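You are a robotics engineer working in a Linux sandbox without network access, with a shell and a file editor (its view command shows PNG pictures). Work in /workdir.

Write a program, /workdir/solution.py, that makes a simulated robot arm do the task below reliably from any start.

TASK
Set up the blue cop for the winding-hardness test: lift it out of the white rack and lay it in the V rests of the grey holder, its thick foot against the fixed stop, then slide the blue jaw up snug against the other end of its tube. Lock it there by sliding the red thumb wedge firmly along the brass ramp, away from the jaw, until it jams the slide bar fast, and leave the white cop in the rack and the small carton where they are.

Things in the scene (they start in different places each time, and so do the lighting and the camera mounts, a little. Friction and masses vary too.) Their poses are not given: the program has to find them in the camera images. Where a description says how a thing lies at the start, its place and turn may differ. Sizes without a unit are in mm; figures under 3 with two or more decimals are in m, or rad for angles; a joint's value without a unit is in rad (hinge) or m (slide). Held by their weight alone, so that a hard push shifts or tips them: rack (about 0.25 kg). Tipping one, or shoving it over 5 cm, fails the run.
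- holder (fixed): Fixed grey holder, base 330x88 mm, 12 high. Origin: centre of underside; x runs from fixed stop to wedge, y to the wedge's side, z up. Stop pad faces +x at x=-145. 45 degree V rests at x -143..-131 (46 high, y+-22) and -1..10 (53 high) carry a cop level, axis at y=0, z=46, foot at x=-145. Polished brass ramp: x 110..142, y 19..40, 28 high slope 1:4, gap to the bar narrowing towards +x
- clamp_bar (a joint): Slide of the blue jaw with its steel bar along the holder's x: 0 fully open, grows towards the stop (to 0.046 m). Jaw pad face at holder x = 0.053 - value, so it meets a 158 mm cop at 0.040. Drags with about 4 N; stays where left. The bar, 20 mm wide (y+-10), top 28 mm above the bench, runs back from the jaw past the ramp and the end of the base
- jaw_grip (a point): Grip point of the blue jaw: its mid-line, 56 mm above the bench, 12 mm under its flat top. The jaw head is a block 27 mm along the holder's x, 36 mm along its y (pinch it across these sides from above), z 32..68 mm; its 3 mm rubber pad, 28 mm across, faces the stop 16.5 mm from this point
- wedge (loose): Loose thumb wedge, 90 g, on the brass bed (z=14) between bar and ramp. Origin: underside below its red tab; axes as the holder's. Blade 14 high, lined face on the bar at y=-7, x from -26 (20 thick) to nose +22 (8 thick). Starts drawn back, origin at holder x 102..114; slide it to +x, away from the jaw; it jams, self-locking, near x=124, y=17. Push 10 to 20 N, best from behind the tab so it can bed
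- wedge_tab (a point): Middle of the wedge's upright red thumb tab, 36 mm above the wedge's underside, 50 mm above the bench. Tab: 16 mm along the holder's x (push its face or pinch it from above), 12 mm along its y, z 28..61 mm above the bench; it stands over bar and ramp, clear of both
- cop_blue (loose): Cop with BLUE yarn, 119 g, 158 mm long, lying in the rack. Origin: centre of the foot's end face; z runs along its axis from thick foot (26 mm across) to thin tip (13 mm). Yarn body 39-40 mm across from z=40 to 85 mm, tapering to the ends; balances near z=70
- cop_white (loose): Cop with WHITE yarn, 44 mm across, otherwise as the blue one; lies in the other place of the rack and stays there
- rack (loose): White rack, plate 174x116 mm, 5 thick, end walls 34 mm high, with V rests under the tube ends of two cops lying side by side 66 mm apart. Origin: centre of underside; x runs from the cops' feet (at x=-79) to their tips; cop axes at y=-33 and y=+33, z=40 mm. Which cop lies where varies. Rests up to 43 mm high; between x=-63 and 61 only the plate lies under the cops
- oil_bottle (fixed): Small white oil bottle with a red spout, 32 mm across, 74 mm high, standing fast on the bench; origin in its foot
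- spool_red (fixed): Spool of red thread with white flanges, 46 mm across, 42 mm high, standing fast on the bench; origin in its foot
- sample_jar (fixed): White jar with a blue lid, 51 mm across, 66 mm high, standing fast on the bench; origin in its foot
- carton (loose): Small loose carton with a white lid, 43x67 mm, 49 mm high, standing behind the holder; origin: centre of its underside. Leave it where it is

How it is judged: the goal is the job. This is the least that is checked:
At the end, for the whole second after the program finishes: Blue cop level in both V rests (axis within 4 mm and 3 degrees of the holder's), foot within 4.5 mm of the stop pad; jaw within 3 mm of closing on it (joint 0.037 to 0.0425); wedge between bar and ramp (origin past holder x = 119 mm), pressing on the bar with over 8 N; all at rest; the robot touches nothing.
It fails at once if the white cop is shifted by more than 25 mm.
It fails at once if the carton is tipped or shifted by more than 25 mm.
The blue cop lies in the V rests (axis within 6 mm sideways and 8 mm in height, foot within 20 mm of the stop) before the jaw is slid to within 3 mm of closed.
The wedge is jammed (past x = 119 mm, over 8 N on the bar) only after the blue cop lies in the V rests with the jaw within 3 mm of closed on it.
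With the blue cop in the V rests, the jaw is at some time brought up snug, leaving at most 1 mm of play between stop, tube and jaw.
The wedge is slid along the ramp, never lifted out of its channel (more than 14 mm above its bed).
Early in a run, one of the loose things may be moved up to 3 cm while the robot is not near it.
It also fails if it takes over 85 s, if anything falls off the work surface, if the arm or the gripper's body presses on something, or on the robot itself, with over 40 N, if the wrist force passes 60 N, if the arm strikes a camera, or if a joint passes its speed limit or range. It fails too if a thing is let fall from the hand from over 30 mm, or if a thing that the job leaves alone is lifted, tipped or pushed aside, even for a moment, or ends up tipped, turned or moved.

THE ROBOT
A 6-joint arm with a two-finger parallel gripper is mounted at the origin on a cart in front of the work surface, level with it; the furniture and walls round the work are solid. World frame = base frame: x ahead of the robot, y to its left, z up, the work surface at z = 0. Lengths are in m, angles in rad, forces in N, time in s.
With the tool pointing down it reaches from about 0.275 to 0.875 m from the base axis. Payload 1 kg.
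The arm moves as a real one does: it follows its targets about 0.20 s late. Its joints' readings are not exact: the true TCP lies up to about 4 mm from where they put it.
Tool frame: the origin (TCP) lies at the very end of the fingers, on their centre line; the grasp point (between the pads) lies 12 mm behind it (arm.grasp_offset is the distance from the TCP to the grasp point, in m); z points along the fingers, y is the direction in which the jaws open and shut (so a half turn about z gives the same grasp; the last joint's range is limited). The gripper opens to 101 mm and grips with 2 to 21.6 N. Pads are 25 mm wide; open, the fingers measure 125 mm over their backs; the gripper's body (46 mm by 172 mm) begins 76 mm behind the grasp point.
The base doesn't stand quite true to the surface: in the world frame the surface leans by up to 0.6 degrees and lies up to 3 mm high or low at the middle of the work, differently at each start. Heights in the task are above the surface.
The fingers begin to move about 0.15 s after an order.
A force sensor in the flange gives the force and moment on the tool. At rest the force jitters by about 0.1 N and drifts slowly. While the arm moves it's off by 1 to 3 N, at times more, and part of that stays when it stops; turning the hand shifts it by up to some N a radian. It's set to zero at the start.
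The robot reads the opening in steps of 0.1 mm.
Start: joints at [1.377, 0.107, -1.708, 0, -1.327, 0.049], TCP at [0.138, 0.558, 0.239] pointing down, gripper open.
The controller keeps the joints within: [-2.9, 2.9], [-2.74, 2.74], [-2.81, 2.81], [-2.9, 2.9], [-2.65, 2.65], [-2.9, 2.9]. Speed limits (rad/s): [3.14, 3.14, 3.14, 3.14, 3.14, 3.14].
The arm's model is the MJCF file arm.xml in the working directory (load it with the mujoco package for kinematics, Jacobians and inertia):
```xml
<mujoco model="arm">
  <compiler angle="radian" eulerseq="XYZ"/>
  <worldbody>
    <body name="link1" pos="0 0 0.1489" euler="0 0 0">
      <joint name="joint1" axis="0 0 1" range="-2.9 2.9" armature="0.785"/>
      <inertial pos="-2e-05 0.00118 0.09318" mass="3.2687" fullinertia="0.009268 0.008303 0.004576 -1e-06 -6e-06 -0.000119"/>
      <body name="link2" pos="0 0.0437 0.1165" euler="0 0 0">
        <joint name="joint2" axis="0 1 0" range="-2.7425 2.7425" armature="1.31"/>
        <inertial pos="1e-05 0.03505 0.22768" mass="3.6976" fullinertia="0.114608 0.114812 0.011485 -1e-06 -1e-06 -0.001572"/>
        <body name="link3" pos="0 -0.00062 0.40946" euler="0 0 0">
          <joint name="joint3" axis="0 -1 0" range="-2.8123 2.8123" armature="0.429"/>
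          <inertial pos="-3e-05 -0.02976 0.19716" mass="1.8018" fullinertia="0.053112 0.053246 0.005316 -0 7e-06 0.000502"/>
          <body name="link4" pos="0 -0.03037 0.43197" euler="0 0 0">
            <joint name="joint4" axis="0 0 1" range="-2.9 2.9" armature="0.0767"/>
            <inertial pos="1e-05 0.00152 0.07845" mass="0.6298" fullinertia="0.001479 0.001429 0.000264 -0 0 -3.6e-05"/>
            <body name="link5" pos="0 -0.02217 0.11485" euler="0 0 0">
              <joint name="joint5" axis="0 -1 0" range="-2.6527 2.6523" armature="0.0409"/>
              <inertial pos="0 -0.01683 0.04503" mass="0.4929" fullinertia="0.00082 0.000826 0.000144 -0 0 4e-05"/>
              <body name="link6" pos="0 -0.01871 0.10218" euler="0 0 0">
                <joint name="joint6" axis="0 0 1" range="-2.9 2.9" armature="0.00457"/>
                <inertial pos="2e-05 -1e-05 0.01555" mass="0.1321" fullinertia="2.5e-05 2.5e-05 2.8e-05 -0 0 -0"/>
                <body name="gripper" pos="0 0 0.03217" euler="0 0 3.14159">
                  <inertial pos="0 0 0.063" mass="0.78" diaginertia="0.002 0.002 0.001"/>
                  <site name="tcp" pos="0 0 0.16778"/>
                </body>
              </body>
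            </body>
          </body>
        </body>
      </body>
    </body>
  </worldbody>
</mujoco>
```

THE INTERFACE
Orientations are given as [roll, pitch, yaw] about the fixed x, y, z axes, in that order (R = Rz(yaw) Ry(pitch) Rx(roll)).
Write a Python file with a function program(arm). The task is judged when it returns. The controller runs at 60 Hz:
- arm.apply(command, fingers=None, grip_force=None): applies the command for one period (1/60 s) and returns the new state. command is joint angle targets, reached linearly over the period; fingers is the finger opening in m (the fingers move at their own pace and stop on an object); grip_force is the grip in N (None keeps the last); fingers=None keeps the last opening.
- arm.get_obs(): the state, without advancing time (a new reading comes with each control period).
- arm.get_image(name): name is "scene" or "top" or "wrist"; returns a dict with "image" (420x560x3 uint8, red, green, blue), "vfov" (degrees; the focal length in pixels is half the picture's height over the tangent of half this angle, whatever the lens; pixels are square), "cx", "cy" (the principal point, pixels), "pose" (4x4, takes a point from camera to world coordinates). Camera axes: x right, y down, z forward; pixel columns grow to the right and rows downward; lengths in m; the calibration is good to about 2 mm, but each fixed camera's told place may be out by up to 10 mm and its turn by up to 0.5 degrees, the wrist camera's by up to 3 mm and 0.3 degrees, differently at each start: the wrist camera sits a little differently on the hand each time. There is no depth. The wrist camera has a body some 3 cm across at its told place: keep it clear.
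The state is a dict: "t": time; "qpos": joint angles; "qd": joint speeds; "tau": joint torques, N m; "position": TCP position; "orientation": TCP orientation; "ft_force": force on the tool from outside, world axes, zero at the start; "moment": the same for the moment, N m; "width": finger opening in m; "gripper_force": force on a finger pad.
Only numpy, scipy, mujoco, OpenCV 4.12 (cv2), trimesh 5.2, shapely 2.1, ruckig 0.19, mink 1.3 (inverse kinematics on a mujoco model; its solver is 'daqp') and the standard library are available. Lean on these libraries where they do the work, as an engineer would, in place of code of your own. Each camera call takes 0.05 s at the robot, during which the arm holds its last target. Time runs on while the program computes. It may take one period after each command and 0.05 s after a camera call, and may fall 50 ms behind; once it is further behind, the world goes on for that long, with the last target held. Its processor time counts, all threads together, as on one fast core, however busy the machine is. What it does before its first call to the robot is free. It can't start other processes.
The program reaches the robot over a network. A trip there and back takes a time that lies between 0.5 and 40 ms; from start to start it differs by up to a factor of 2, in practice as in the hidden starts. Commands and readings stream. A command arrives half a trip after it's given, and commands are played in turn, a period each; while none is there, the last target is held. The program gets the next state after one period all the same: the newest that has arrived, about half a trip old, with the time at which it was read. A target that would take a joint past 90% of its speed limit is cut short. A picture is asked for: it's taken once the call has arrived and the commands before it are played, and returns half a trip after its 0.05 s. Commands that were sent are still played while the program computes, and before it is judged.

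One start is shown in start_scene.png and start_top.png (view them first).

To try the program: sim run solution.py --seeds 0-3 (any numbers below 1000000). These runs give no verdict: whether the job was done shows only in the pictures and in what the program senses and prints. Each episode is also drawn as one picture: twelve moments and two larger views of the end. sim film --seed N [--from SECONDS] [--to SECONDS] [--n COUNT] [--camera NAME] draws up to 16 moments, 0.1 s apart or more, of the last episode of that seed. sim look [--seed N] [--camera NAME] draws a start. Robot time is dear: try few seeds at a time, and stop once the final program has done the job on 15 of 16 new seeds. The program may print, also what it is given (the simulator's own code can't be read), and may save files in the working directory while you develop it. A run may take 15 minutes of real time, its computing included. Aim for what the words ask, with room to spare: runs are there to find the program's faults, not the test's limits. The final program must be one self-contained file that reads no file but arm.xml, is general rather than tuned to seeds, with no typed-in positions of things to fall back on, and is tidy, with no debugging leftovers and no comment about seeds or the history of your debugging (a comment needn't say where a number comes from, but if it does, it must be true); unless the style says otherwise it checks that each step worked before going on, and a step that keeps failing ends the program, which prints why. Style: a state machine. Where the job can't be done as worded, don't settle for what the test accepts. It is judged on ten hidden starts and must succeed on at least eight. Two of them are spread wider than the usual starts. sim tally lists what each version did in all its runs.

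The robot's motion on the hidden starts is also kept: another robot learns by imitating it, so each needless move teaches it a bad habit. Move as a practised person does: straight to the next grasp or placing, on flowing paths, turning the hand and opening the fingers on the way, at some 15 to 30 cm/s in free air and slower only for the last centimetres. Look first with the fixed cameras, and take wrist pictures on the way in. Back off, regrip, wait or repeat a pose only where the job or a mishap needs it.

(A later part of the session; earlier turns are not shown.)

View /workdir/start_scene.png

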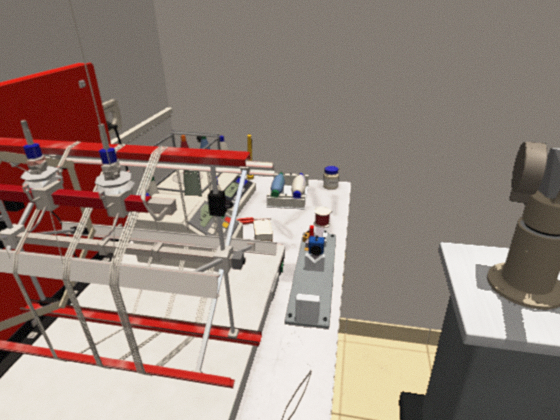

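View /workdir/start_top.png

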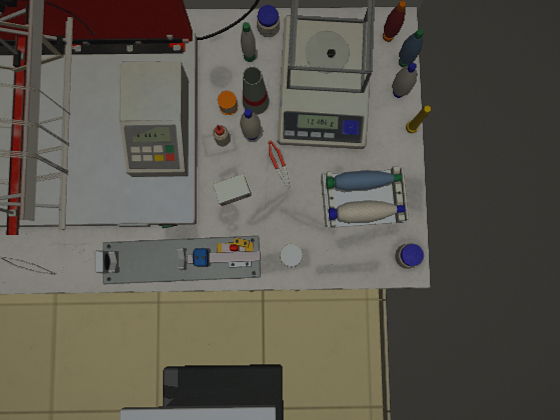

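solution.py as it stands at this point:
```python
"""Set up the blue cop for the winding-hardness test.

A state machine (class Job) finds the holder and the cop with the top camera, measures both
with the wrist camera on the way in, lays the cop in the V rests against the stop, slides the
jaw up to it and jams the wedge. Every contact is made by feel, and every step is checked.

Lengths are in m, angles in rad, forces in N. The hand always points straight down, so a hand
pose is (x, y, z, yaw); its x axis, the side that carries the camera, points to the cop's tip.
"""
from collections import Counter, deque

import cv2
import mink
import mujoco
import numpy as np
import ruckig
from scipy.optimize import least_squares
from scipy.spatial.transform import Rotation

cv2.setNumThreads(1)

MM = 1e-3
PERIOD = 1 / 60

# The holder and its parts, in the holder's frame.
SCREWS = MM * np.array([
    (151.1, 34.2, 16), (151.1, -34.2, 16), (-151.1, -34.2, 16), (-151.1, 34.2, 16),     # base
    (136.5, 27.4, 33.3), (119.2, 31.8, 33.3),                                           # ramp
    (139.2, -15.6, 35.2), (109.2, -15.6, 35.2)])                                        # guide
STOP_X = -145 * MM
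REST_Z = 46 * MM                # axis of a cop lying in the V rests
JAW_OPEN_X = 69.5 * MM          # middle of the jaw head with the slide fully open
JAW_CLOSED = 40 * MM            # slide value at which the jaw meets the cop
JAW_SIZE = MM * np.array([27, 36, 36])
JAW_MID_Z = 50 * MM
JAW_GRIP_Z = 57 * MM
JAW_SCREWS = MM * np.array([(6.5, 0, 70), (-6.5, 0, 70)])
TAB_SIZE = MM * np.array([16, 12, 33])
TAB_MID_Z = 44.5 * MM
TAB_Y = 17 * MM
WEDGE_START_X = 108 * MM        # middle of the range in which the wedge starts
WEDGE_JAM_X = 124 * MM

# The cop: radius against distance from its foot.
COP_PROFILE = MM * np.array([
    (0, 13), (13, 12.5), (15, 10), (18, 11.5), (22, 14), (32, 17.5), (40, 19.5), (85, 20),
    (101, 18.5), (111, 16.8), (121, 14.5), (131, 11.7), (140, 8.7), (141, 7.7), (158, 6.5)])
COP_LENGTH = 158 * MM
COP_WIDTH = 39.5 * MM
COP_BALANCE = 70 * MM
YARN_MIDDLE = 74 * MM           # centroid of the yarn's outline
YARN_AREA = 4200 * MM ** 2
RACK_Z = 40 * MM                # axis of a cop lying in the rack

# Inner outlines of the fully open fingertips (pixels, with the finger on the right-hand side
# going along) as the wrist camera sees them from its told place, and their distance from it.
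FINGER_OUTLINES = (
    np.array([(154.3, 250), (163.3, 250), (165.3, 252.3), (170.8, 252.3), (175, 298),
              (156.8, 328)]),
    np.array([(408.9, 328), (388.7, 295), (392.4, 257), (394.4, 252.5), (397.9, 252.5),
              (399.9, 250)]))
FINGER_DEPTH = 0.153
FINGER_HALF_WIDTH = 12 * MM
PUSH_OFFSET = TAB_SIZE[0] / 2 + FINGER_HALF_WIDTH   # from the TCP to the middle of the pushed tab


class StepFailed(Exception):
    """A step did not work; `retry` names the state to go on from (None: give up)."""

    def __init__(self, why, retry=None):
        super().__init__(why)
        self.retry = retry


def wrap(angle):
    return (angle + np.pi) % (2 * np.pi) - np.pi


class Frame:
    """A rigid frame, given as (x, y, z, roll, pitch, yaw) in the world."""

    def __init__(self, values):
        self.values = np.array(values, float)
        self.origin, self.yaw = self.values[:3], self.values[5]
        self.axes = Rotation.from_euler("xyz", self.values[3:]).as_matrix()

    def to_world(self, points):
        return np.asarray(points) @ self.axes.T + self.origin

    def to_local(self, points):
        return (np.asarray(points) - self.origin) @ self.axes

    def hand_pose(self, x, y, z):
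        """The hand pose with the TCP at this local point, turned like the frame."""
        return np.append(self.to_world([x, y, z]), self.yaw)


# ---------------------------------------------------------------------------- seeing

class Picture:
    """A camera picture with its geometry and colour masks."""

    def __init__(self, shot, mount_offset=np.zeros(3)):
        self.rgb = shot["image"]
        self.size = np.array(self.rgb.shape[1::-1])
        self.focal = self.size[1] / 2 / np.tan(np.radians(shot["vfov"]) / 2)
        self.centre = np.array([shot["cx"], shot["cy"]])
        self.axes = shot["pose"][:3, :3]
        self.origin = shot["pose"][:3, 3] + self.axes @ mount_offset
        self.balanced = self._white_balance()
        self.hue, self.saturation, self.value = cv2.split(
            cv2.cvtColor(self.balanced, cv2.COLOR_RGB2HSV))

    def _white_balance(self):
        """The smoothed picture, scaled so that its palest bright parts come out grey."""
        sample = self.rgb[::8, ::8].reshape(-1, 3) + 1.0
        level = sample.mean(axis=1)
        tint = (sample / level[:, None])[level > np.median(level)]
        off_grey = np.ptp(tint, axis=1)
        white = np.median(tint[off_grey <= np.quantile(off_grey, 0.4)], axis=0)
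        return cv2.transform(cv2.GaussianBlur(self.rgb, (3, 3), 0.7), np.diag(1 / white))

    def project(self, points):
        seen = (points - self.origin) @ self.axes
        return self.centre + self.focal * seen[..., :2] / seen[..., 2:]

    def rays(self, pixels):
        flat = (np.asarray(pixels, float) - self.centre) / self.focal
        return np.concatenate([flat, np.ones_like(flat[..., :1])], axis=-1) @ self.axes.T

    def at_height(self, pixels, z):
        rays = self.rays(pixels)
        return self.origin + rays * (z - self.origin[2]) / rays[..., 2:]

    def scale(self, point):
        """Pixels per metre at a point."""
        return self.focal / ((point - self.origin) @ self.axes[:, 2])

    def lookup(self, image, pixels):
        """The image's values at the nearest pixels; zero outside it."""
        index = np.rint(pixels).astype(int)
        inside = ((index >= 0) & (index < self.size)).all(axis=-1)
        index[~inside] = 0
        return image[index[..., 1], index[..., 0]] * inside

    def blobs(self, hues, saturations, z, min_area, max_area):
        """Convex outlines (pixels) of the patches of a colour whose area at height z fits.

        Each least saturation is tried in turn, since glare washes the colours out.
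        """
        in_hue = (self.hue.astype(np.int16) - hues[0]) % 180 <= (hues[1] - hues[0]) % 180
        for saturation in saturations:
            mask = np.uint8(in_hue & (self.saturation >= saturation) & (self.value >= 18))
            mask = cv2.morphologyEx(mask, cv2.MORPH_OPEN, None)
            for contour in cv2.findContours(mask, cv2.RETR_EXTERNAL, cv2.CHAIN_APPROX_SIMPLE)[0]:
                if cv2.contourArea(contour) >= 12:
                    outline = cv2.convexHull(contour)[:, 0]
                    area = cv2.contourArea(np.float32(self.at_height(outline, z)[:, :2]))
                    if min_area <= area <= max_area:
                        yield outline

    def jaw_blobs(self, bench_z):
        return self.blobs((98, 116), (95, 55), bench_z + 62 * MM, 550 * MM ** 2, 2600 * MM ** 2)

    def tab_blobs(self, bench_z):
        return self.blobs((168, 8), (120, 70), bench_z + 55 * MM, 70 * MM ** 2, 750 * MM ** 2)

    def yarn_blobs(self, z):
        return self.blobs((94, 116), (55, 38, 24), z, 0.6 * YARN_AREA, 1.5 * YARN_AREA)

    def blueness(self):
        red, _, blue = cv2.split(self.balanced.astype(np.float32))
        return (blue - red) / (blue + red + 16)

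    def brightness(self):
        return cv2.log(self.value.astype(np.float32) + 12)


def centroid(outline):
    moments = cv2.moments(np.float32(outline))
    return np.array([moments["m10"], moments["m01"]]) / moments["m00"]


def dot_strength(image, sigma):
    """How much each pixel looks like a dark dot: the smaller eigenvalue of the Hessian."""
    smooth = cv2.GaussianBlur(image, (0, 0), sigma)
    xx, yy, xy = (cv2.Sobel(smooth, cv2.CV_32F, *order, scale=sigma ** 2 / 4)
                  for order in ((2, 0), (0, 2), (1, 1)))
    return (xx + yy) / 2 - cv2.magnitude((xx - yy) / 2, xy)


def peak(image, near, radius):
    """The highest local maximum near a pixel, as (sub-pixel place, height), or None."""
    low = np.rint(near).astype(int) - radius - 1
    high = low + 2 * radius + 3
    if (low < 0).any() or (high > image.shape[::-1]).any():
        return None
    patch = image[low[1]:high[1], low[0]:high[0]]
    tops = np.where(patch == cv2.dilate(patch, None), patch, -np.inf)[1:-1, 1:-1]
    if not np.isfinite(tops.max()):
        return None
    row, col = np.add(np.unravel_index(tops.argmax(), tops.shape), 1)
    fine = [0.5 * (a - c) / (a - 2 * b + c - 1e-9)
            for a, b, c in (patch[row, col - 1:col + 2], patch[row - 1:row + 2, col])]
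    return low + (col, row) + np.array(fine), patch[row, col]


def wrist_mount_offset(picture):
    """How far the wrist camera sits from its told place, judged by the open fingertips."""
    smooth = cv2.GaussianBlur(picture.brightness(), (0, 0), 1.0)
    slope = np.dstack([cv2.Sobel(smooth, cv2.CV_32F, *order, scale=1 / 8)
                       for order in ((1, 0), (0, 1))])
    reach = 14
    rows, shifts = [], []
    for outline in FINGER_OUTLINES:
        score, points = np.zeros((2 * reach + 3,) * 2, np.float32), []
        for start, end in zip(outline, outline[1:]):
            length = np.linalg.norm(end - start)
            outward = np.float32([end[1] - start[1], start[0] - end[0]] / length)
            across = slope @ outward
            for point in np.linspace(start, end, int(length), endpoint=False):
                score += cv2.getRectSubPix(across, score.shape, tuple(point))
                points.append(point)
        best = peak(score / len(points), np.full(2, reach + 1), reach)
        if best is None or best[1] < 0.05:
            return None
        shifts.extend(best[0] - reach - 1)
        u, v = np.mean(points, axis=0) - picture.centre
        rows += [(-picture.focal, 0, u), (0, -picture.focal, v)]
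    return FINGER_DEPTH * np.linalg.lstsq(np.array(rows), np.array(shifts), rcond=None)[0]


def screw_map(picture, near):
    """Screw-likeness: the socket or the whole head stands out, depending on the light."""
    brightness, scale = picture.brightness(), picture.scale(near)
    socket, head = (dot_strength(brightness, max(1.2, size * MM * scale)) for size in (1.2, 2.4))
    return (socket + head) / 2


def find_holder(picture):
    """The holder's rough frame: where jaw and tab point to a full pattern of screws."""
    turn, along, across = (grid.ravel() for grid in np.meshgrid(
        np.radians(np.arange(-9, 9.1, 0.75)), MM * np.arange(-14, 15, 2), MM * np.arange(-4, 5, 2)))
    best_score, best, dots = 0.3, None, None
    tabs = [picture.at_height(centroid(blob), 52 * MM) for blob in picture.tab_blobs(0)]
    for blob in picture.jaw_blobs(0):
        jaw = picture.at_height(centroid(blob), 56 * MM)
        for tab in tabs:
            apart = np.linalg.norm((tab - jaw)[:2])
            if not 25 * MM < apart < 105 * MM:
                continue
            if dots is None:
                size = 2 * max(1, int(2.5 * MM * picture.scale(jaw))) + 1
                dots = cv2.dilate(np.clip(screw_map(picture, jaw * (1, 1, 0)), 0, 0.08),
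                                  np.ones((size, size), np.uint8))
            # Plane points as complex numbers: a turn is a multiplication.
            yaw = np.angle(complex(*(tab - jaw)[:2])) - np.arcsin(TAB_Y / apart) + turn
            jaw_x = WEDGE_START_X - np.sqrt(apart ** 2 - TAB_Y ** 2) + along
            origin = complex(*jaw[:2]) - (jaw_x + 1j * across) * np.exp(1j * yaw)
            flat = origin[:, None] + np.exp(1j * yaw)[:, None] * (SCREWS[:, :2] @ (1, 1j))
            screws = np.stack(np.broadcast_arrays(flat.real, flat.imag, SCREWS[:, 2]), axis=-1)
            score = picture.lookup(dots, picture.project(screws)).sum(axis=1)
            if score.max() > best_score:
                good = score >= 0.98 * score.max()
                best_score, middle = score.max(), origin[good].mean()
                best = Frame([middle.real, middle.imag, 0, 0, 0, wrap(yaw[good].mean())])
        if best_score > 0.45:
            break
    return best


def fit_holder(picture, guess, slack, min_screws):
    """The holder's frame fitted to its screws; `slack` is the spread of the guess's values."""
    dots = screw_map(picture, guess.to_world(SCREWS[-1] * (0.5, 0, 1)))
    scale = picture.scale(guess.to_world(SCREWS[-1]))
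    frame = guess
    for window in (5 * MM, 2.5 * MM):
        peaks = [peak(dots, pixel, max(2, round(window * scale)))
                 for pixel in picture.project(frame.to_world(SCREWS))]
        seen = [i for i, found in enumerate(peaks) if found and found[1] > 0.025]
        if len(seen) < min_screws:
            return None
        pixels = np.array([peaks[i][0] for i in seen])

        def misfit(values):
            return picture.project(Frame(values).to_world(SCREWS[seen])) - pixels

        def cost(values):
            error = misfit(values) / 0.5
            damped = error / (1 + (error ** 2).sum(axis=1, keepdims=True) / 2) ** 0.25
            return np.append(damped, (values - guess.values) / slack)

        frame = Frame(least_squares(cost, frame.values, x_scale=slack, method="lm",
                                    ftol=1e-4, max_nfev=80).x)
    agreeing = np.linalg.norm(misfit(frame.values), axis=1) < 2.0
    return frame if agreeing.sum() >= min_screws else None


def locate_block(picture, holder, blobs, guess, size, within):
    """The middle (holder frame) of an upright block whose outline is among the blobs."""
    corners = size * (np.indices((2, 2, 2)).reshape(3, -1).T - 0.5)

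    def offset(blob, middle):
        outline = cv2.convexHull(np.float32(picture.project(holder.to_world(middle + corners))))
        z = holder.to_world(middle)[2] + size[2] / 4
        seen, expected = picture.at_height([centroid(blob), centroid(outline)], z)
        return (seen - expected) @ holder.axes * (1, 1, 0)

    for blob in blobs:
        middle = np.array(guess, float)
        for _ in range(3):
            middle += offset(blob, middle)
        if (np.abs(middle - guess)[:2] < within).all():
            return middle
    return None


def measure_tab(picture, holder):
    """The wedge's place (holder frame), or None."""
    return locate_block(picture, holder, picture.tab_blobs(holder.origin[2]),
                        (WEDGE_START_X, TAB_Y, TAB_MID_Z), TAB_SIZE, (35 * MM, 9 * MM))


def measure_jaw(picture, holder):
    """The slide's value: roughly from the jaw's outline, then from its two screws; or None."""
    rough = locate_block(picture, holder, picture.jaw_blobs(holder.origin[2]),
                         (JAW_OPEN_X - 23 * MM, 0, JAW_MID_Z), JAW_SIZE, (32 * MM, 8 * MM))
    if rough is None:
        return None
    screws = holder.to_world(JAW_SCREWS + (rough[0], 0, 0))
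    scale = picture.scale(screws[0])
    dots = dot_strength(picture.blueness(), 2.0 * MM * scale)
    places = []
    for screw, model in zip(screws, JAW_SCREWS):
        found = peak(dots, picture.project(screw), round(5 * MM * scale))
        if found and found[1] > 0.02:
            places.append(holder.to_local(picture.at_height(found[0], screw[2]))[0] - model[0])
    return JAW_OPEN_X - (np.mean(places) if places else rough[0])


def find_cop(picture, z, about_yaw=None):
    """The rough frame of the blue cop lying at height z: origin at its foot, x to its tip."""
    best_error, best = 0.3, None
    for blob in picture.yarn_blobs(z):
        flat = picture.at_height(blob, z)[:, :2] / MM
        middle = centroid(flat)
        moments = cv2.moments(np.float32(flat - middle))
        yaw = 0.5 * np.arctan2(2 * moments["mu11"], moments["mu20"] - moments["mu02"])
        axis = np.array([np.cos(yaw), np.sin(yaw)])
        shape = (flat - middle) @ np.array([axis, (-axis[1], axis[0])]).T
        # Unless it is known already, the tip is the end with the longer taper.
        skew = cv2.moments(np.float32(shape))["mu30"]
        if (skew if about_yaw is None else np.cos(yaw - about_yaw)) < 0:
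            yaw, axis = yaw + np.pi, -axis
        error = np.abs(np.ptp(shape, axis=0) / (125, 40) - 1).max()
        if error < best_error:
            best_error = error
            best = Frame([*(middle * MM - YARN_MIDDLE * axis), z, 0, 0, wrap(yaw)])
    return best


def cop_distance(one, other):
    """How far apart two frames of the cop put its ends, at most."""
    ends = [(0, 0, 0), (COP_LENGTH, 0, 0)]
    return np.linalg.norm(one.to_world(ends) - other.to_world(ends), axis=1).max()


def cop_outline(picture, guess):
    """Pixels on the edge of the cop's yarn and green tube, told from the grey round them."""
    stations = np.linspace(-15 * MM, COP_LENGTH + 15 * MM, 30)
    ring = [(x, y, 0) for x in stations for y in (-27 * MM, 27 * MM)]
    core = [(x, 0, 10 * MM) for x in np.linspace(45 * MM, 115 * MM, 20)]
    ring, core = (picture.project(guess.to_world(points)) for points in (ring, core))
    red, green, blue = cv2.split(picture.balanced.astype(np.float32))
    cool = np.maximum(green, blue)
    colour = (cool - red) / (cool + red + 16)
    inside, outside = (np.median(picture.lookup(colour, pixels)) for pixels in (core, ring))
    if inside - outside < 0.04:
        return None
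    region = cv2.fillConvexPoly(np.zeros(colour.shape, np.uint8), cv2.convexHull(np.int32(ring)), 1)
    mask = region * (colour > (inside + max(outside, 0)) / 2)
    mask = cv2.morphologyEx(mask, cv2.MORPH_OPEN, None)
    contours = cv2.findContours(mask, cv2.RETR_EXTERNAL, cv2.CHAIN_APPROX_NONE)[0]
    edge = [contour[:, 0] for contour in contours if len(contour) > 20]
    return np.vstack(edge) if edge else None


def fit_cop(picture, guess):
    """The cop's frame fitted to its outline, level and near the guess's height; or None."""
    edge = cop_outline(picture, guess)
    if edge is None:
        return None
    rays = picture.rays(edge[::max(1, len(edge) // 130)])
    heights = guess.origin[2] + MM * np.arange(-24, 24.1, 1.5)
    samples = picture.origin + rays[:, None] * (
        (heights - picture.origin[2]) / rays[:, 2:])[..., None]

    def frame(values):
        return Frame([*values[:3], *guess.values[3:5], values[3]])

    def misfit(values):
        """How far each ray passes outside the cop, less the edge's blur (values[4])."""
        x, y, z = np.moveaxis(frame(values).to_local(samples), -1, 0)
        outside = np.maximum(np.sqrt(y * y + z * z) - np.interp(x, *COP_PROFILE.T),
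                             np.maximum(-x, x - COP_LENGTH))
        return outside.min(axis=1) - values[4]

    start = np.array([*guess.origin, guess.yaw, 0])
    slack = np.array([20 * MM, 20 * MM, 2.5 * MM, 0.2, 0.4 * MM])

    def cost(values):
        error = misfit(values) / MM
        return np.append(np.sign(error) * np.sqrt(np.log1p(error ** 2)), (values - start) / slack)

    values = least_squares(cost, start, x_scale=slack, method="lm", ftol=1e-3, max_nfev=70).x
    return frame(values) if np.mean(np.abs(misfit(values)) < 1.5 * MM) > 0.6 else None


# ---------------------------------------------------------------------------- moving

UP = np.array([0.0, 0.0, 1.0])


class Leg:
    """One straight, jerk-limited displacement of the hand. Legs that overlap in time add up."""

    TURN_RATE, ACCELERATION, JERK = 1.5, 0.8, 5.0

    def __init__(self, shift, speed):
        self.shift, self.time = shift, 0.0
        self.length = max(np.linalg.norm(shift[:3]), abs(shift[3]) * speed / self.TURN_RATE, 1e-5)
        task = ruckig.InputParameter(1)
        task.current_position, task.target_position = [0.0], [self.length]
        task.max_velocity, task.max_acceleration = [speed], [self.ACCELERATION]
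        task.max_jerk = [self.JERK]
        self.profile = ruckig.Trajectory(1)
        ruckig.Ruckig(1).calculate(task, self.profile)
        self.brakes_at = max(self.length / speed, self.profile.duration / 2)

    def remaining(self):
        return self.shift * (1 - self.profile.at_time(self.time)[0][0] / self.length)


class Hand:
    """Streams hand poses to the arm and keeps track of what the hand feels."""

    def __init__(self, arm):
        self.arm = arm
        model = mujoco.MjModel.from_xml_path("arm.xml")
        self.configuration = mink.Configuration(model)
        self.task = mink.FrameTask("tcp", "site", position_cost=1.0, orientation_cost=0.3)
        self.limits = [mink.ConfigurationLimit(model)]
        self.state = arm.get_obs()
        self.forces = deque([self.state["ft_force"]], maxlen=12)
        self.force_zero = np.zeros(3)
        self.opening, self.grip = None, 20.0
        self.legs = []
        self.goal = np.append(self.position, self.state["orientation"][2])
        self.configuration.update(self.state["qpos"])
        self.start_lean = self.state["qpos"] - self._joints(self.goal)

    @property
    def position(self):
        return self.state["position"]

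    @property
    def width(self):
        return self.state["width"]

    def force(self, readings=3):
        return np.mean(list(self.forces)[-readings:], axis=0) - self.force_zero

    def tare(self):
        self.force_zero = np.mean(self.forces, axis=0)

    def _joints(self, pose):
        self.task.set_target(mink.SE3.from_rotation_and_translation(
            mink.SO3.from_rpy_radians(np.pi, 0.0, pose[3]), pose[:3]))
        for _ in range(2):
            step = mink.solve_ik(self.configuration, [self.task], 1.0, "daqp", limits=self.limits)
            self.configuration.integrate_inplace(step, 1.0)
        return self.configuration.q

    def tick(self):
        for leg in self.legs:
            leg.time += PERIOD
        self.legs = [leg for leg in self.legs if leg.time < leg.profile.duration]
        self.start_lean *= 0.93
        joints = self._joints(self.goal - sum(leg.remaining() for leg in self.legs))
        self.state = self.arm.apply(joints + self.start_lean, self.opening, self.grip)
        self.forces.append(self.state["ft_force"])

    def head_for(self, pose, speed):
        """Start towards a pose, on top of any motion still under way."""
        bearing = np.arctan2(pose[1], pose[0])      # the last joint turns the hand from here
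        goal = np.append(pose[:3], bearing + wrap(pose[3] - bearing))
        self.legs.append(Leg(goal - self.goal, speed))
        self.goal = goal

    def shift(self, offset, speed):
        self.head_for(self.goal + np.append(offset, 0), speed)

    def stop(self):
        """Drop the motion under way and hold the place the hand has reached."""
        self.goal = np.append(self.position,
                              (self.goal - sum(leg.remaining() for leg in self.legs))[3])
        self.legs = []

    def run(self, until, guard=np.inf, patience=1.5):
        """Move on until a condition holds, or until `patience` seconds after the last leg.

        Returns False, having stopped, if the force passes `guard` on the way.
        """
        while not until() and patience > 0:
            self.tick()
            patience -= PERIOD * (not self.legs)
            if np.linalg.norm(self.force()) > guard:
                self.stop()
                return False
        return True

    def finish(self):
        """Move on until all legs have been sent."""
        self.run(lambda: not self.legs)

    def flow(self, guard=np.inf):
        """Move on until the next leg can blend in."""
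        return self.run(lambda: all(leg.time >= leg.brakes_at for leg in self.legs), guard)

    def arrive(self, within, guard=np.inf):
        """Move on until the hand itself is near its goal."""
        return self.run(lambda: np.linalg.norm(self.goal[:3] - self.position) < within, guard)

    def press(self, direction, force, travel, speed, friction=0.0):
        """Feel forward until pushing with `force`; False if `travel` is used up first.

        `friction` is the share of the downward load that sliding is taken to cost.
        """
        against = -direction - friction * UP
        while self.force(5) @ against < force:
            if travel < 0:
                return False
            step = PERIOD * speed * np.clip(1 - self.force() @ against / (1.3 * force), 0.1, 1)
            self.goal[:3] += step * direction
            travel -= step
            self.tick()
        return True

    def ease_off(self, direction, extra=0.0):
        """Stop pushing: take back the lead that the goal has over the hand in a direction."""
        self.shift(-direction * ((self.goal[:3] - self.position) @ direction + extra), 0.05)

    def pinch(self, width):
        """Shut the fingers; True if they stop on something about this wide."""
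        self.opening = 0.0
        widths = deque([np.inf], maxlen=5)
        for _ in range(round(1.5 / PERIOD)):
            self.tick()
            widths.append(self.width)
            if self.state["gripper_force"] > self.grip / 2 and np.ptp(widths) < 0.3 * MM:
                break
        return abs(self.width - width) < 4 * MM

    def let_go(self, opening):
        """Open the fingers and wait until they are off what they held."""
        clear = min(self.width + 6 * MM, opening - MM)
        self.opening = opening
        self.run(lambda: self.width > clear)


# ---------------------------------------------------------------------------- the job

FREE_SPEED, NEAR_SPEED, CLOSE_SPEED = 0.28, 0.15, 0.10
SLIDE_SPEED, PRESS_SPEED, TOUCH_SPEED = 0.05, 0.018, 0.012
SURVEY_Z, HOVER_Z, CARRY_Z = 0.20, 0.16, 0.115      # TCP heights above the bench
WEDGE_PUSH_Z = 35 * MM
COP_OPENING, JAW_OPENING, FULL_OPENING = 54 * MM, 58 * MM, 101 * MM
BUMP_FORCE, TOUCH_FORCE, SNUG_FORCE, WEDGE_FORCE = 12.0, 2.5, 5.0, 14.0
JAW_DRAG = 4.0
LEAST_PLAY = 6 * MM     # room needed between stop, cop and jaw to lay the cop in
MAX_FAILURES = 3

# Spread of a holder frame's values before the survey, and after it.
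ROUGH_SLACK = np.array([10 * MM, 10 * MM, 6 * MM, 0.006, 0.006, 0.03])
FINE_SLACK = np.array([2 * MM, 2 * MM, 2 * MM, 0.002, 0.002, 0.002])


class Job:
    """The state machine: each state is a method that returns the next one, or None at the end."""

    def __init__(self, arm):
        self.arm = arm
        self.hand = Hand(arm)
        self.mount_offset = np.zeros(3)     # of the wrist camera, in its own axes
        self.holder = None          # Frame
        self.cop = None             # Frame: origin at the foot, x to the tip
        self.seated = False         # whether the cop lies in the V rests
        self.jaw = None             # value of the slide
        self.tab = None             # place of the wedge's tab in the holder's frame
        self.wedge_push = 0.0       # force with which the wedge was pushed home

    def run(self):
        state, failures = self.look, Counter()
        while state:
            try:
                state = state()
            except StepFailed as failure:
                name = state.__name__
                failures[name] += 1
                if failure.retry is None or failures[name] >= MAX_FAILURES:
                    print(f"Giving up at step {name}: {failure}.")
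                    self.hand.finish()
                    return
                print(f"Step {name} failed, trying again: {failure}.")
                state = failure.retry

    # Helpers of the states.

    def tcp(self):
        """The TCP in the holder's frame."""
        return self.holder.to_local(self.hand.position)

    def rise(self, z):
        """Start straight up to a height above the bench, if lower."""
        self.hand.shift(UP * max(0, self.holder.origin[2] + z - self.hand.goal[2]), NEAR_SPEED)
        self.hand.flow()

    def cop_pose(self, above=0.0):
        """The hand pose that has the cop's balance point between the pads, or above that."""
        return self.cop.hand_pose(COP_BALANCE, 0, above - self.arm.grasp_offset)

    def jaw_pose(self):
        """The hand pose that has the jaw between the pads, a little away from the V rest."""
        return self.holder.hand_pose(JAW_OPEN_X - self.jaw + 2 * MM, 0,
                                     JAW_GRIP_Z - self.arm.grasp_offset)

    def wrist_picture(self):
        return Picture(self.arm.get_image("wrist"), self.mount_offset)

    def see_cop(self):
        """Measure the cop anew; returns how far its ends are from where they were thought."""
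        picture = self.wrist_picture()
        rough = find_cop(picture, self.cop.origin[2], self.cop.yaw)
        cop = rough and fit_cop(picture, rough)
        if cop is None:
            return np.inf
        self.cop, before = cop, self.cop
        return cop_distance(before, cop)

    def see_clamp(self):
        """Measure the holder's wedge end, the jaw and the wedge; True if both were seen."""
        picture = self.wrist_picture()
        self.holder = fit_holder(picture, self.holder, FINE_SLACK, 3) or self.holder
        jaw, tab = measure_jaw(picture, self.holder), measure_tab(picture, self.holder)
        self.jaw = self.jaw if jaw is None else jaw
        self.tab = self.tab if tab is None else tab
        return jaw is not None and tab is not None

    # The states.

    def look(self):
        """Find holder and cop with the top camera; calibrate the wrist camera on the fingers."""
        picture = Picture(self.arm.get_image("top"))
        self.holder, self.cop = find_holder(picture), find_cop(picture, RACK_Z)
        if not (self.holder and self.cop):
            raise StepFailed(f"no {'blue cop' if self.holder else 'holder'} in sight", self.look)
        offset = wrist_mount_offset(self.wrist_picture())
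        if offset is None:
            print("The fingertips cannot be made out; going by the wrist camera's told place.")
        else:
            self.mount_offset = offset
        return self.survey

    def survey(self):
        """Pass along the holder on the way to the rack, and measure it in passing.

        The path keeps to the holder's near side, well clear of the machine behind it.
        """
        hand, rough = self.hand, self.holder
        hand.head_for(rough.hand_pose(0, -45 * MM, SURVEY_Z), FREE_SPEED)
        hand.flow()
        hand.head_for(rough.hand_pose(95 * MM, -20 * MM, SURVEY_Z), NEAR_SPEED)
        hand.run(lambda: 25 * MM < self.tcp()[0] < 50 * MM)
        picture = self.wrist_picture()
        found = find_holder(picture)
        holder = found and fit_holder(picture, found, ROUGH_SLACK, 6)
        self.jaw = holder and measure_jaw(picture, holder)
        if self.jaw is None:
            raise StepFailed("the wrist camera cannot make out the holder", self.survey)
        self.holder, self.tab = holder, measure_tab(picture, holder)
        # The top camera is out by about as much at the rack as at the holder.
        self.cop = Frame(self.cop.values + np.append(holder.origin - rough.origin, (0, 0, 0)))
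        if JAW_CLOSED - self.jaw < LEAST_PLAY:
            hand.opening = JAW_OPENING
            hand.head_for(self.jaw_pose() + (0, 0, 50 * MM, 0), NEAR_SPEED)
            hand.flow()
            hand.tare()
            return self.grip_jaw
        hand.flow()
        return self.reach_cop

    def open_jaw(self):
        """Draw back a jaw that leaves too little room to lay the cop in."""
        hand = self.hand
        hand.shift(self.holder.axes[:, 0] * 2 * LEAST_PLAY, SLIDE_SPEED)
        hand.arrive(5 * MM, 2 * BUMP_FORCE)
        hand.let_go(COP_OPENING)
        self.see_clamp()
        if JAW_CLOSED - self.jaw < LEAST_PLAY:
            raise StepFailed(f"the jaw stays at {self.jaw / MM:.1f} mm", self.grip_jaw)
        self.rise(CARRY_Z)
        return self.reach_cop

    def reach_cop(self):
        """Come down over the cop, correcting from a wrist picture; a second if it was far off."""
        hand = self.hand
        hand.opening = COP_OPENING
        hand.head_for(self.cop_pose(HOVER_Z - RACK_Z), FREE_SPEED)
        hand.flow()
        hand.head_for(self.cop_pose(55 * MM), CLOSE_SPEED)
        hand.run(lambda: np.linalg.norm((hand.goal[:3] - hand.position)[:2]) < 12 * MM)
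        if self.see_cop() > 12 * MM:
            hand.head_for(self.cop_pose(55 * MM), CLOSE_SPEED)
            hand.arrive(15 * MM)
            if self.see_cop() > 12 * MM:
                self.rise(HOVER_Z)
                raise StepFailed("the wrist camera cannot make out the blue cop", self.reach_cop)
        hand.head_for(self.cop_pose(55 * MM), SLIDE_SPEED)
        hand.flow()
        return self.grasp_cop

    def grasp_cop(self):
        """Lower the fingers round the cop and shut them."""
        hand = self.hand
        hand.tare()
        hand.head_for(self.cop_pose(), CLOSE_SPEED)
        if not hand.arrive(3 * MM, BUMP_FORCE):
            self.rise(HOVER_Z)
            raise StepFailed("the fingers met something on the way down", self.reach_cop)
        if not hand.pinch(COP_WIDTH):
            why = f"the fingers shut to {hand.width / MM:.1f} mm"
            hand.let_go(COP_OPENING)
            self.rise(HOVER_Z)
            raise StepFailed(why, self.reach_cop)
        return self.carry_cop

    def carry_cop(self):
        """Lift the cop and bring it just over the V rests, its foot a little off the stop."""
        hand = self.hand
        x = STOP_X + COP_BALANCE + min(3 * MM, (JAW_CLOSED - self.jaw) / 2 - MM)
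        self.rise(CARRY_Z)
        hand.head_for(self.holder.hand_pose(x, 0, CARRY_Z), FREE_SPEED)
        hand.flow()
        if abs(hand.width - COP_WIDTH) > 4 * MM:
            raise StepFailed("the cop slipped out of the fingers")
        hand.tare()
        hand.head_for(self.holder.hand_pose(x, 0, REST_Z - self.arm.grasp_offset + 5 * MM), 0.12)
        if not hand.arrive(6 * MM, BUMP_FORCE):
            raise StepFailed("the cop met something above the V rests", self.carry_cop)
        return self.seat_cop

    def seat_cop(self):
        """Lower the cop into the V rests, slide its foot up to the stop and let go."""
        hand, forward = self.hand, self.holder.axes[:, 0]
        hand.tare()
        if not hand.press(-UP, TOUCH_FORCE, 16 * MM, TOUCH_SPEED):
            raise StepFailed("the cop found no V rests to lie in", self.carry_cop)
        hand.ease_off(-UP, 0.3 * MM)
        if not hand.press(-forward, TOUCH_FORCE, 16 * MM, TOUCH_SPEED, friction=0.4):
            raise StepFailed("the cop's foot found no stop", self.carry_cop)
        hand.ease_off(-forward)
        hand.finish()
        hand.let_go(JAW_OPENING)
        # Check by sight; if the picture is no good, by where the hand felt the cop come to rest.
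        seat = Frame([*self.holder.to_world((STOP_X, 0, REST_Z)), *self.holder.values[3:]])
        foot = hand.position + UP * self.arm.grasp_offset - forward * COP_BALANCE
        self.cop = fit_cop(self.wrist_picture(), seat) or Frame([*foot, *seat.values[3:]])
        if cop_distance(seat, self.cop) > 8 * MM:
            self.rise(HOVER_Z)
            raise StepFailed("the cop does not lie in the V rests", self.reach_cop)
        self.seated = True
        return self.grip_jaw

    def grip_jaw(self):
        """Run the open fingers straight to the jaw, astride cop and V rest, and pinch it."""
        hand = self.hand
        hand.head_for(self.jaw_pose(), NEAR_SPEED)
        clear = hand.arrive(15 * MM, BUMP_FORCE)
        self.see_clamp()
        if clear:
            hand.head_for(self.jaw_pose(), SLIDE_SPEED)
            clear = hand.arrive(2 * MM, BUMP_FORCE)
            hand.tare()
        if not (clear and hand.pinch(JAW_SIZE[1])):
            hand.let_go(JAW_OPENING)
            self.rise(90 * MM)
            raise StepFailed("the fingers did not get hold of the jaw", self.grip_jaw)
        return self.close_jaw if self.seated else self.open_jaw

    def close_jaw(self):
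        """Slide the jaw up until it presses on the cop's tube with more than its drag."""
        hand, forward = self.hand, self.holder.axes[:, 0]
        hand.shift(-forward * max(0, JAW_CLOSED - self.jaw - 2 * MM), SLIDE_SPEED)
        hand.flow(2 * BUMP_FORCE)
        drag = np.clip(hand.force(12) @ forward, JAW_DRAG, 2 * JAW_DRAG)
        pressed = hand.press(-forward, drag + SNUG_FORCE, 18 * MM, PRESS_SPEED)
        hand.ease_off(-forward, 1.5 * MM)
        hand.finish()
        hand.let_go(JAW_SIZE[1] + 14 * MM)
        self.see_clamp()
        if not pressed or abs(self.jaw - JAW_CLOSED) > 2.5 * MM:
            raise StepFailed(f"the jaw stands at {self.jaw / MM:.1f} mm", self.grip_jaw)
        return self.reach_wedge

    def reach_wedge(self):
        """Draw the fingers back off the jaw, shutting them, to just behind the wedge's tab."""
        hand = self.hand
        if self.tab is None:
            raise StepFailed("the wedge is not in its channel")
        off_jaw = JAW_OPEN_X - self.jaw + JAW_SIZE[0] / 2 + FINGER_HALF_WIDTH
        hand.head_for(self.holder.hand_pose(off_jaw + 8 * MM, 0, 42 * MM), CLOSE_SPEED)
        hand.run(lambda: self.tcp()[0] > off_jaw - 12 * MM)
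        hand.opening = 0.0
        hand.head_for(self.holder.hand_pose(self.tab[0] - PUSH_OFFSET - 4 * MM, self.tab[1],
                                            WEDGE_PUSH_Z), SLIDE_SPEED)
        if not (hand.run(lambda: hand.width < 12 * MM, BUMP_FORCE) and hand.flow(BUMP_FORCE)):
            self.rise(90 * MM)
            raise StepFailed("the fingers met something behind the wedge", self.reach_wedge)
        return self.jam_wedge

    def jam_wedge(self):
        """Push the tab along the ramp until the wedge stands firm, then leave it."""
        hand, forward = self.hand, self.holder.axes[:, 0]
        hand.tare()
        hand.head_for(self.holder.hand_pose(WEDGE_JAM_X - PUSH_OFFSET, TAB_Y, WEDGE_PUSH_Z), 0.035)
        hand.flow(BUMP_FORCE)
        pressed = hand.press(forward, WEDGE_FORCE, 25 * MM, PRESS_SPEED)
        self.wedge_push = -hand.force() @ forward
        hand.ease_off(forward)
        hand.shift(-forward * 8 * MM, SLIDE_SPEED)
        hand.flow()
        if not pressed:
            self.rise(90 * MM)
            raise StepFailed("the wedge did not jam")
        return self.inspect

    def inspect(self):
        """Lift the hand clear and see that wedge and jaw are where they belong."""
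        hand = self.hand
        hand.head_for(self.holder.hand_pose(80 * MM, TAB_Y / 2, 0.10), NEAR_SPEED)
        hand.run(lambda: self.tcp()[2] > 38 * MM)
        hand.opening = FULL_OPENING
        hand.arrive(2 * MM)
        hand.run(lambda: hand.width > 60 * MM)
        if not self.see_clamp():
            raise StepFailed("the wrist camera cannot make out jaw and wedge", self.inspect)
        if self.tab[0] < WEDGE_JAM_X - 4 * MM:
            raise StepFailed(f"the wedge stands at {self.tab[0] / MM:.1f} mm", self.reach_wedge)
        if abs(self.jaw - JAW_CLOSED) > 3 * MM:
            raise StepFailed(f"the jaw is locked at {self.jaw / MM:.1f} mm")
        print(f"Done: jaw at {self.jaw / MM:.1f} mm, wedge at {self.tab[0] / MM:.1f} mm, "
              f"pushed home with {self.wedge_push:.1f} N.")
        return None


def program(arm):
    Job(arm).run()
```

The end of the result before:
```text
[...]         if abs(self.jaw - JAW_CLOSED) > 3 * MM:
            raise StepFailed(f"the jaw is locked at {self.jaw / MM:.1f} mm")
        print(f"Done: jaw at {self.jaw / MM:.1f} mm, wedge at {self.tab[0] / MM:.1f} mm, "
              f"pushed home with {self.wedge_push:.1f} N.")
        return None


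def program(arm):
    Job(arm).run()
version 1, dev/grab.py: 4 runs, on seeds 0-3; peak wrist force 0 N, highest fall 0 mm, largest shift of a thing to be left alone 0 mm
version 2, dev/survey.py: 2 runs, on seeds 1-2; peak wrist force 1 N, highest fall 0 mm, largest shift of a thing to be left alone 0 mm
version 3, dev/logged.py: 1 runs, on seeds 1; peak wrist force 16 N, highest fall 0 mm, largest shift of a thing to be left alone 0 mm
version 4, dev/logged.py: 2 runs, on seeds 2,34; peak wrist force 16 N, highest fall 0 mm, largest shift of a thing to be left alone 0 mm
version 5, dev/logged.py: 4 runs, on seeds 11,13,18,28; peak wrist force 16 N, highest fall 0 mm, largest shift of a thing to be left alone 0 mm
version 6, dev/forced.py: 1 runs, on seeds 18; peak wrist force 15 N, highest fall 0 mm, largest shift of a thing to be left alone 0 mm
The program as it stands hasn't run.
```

```bash
cd /workdir; python3 - <<'E'
s=open('solution.py').read()
s=s.replace("""        self.mount_offset = np.zeros(3)     # of the wrist camera, in its own axes
        self.holder = None          # Frame
        self.cop = None             # Frame: origin at the foot, x to the tip
        self.seated = False         # whether the cop lies in the V rests
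        self.jaw = None             # value of the slide
        self.tab = None             # place of the wedge's tab in the holder's frame
        self.wedge_push = 0.0       # force with which the wedge was pushed home
""","""        self.mount_offset = np.zeros(3)     # of the wrist camera, in its own axes
        self.holder = None                  # Frame
        self.cop = None                     # Frame: origin at the foot, x to the tip
        self.seated = False                 # whether the cop lies in the V rests
        self.jaw = None                     # value of the slide
        self.tab = None                     # place of the wedge's tab in the holder's frame
        self.wedge_push = 0.0               # force with which the wedge was pushed home
""")
open('solution.py','w').write(s)
E
sim run solution.py --seeds 5000-5003
cat > dev/ends.py <<'E'
import sys,glob,cv2,numpy as np,os
rows=[]
for s in sys.argv[1:]:
    im=cv2.imread(max(glob.glob(f'pics/film_*_{s}.png'),key=os.path.getmtime))
    a=im[675:1125,150:450]; b=cv2.resize(im[825:1005,690:1110],None,fx=1.5,fy=2.5,interpolation=cv2.INTER_CUBIC)
    b=np.zeros((450,630,3),np.uint8); b[:]=40; b[90:390]=cv2.resize(im[805:1005,690:1110],None,fx=1.5,fy=1.5,interpolation=cv2.INTER_CUBIC)
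    cv2.putText(b,s,(10,40),0,1,(0,255,255),2); rows.append(np.hstack([a,b]))
cv2.imwrite('dev/a.png',np.vstack([np.hstack(rows[i:i+2]) for i in range(0,len(rows),2)]))
E
python3 dev/ends.py 5000 5001 5002 5003
```

View /workdir/dev/a.png

```text
seed 5000: ran (20.19 s)
  peaks (forces smoothed over 0.04 s; joint_speed as a share of its limit): {'wrist_N': 15.75, 'joint_speed': 0.29}
  printed:
    Done: jaw at 39.8 mm, wedge at 125.3 mm, pushed home with 14.2 N.
seed 5001: ran (19.75 s)
  peaks (forces smoothed over 0.04 s; joint_speed as a share of its limit): {'wrist_N': 15.27, 'joint_speed': 0.31}
  printed:
    Done: jaw at 40.1 mm, wedge at 125.2 mm, pushed home with 14.3 N.
seed 5002: ran (20.45 s)
  peaks (forces smoothed over 0.04 s; joint_speed as a share of its limit): {'wrist_N': 15.27, 'joint_speed': 0.3}
  printed:
    Done: jaw at 40.6 mm, wedge at 125.3 mm, pushed home with 14.1 N.
seed 5003: ran (20.3 s)
  peaks (forces smoothed over 0.04 s; joint_speed as a share of its limit): {'wrist_N': 15.7, 'joint_speed': 0.34}
  printed:
    Done: jaw at 40.3 mm, wedge at 125.5 mm, pushed home with 14.1 N.
seed 5000 drawn, picture: /workdir/pics/film_18_5000.png
seed 5001 drawn, picture: /workdir/pics/film_18_5001.png
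seed 5002 drawn, picture: /workdir/pics/film_18_5002.png
seed 5003 drawn, picture: /workdir/pics/film_18_5003.png
4 run
```

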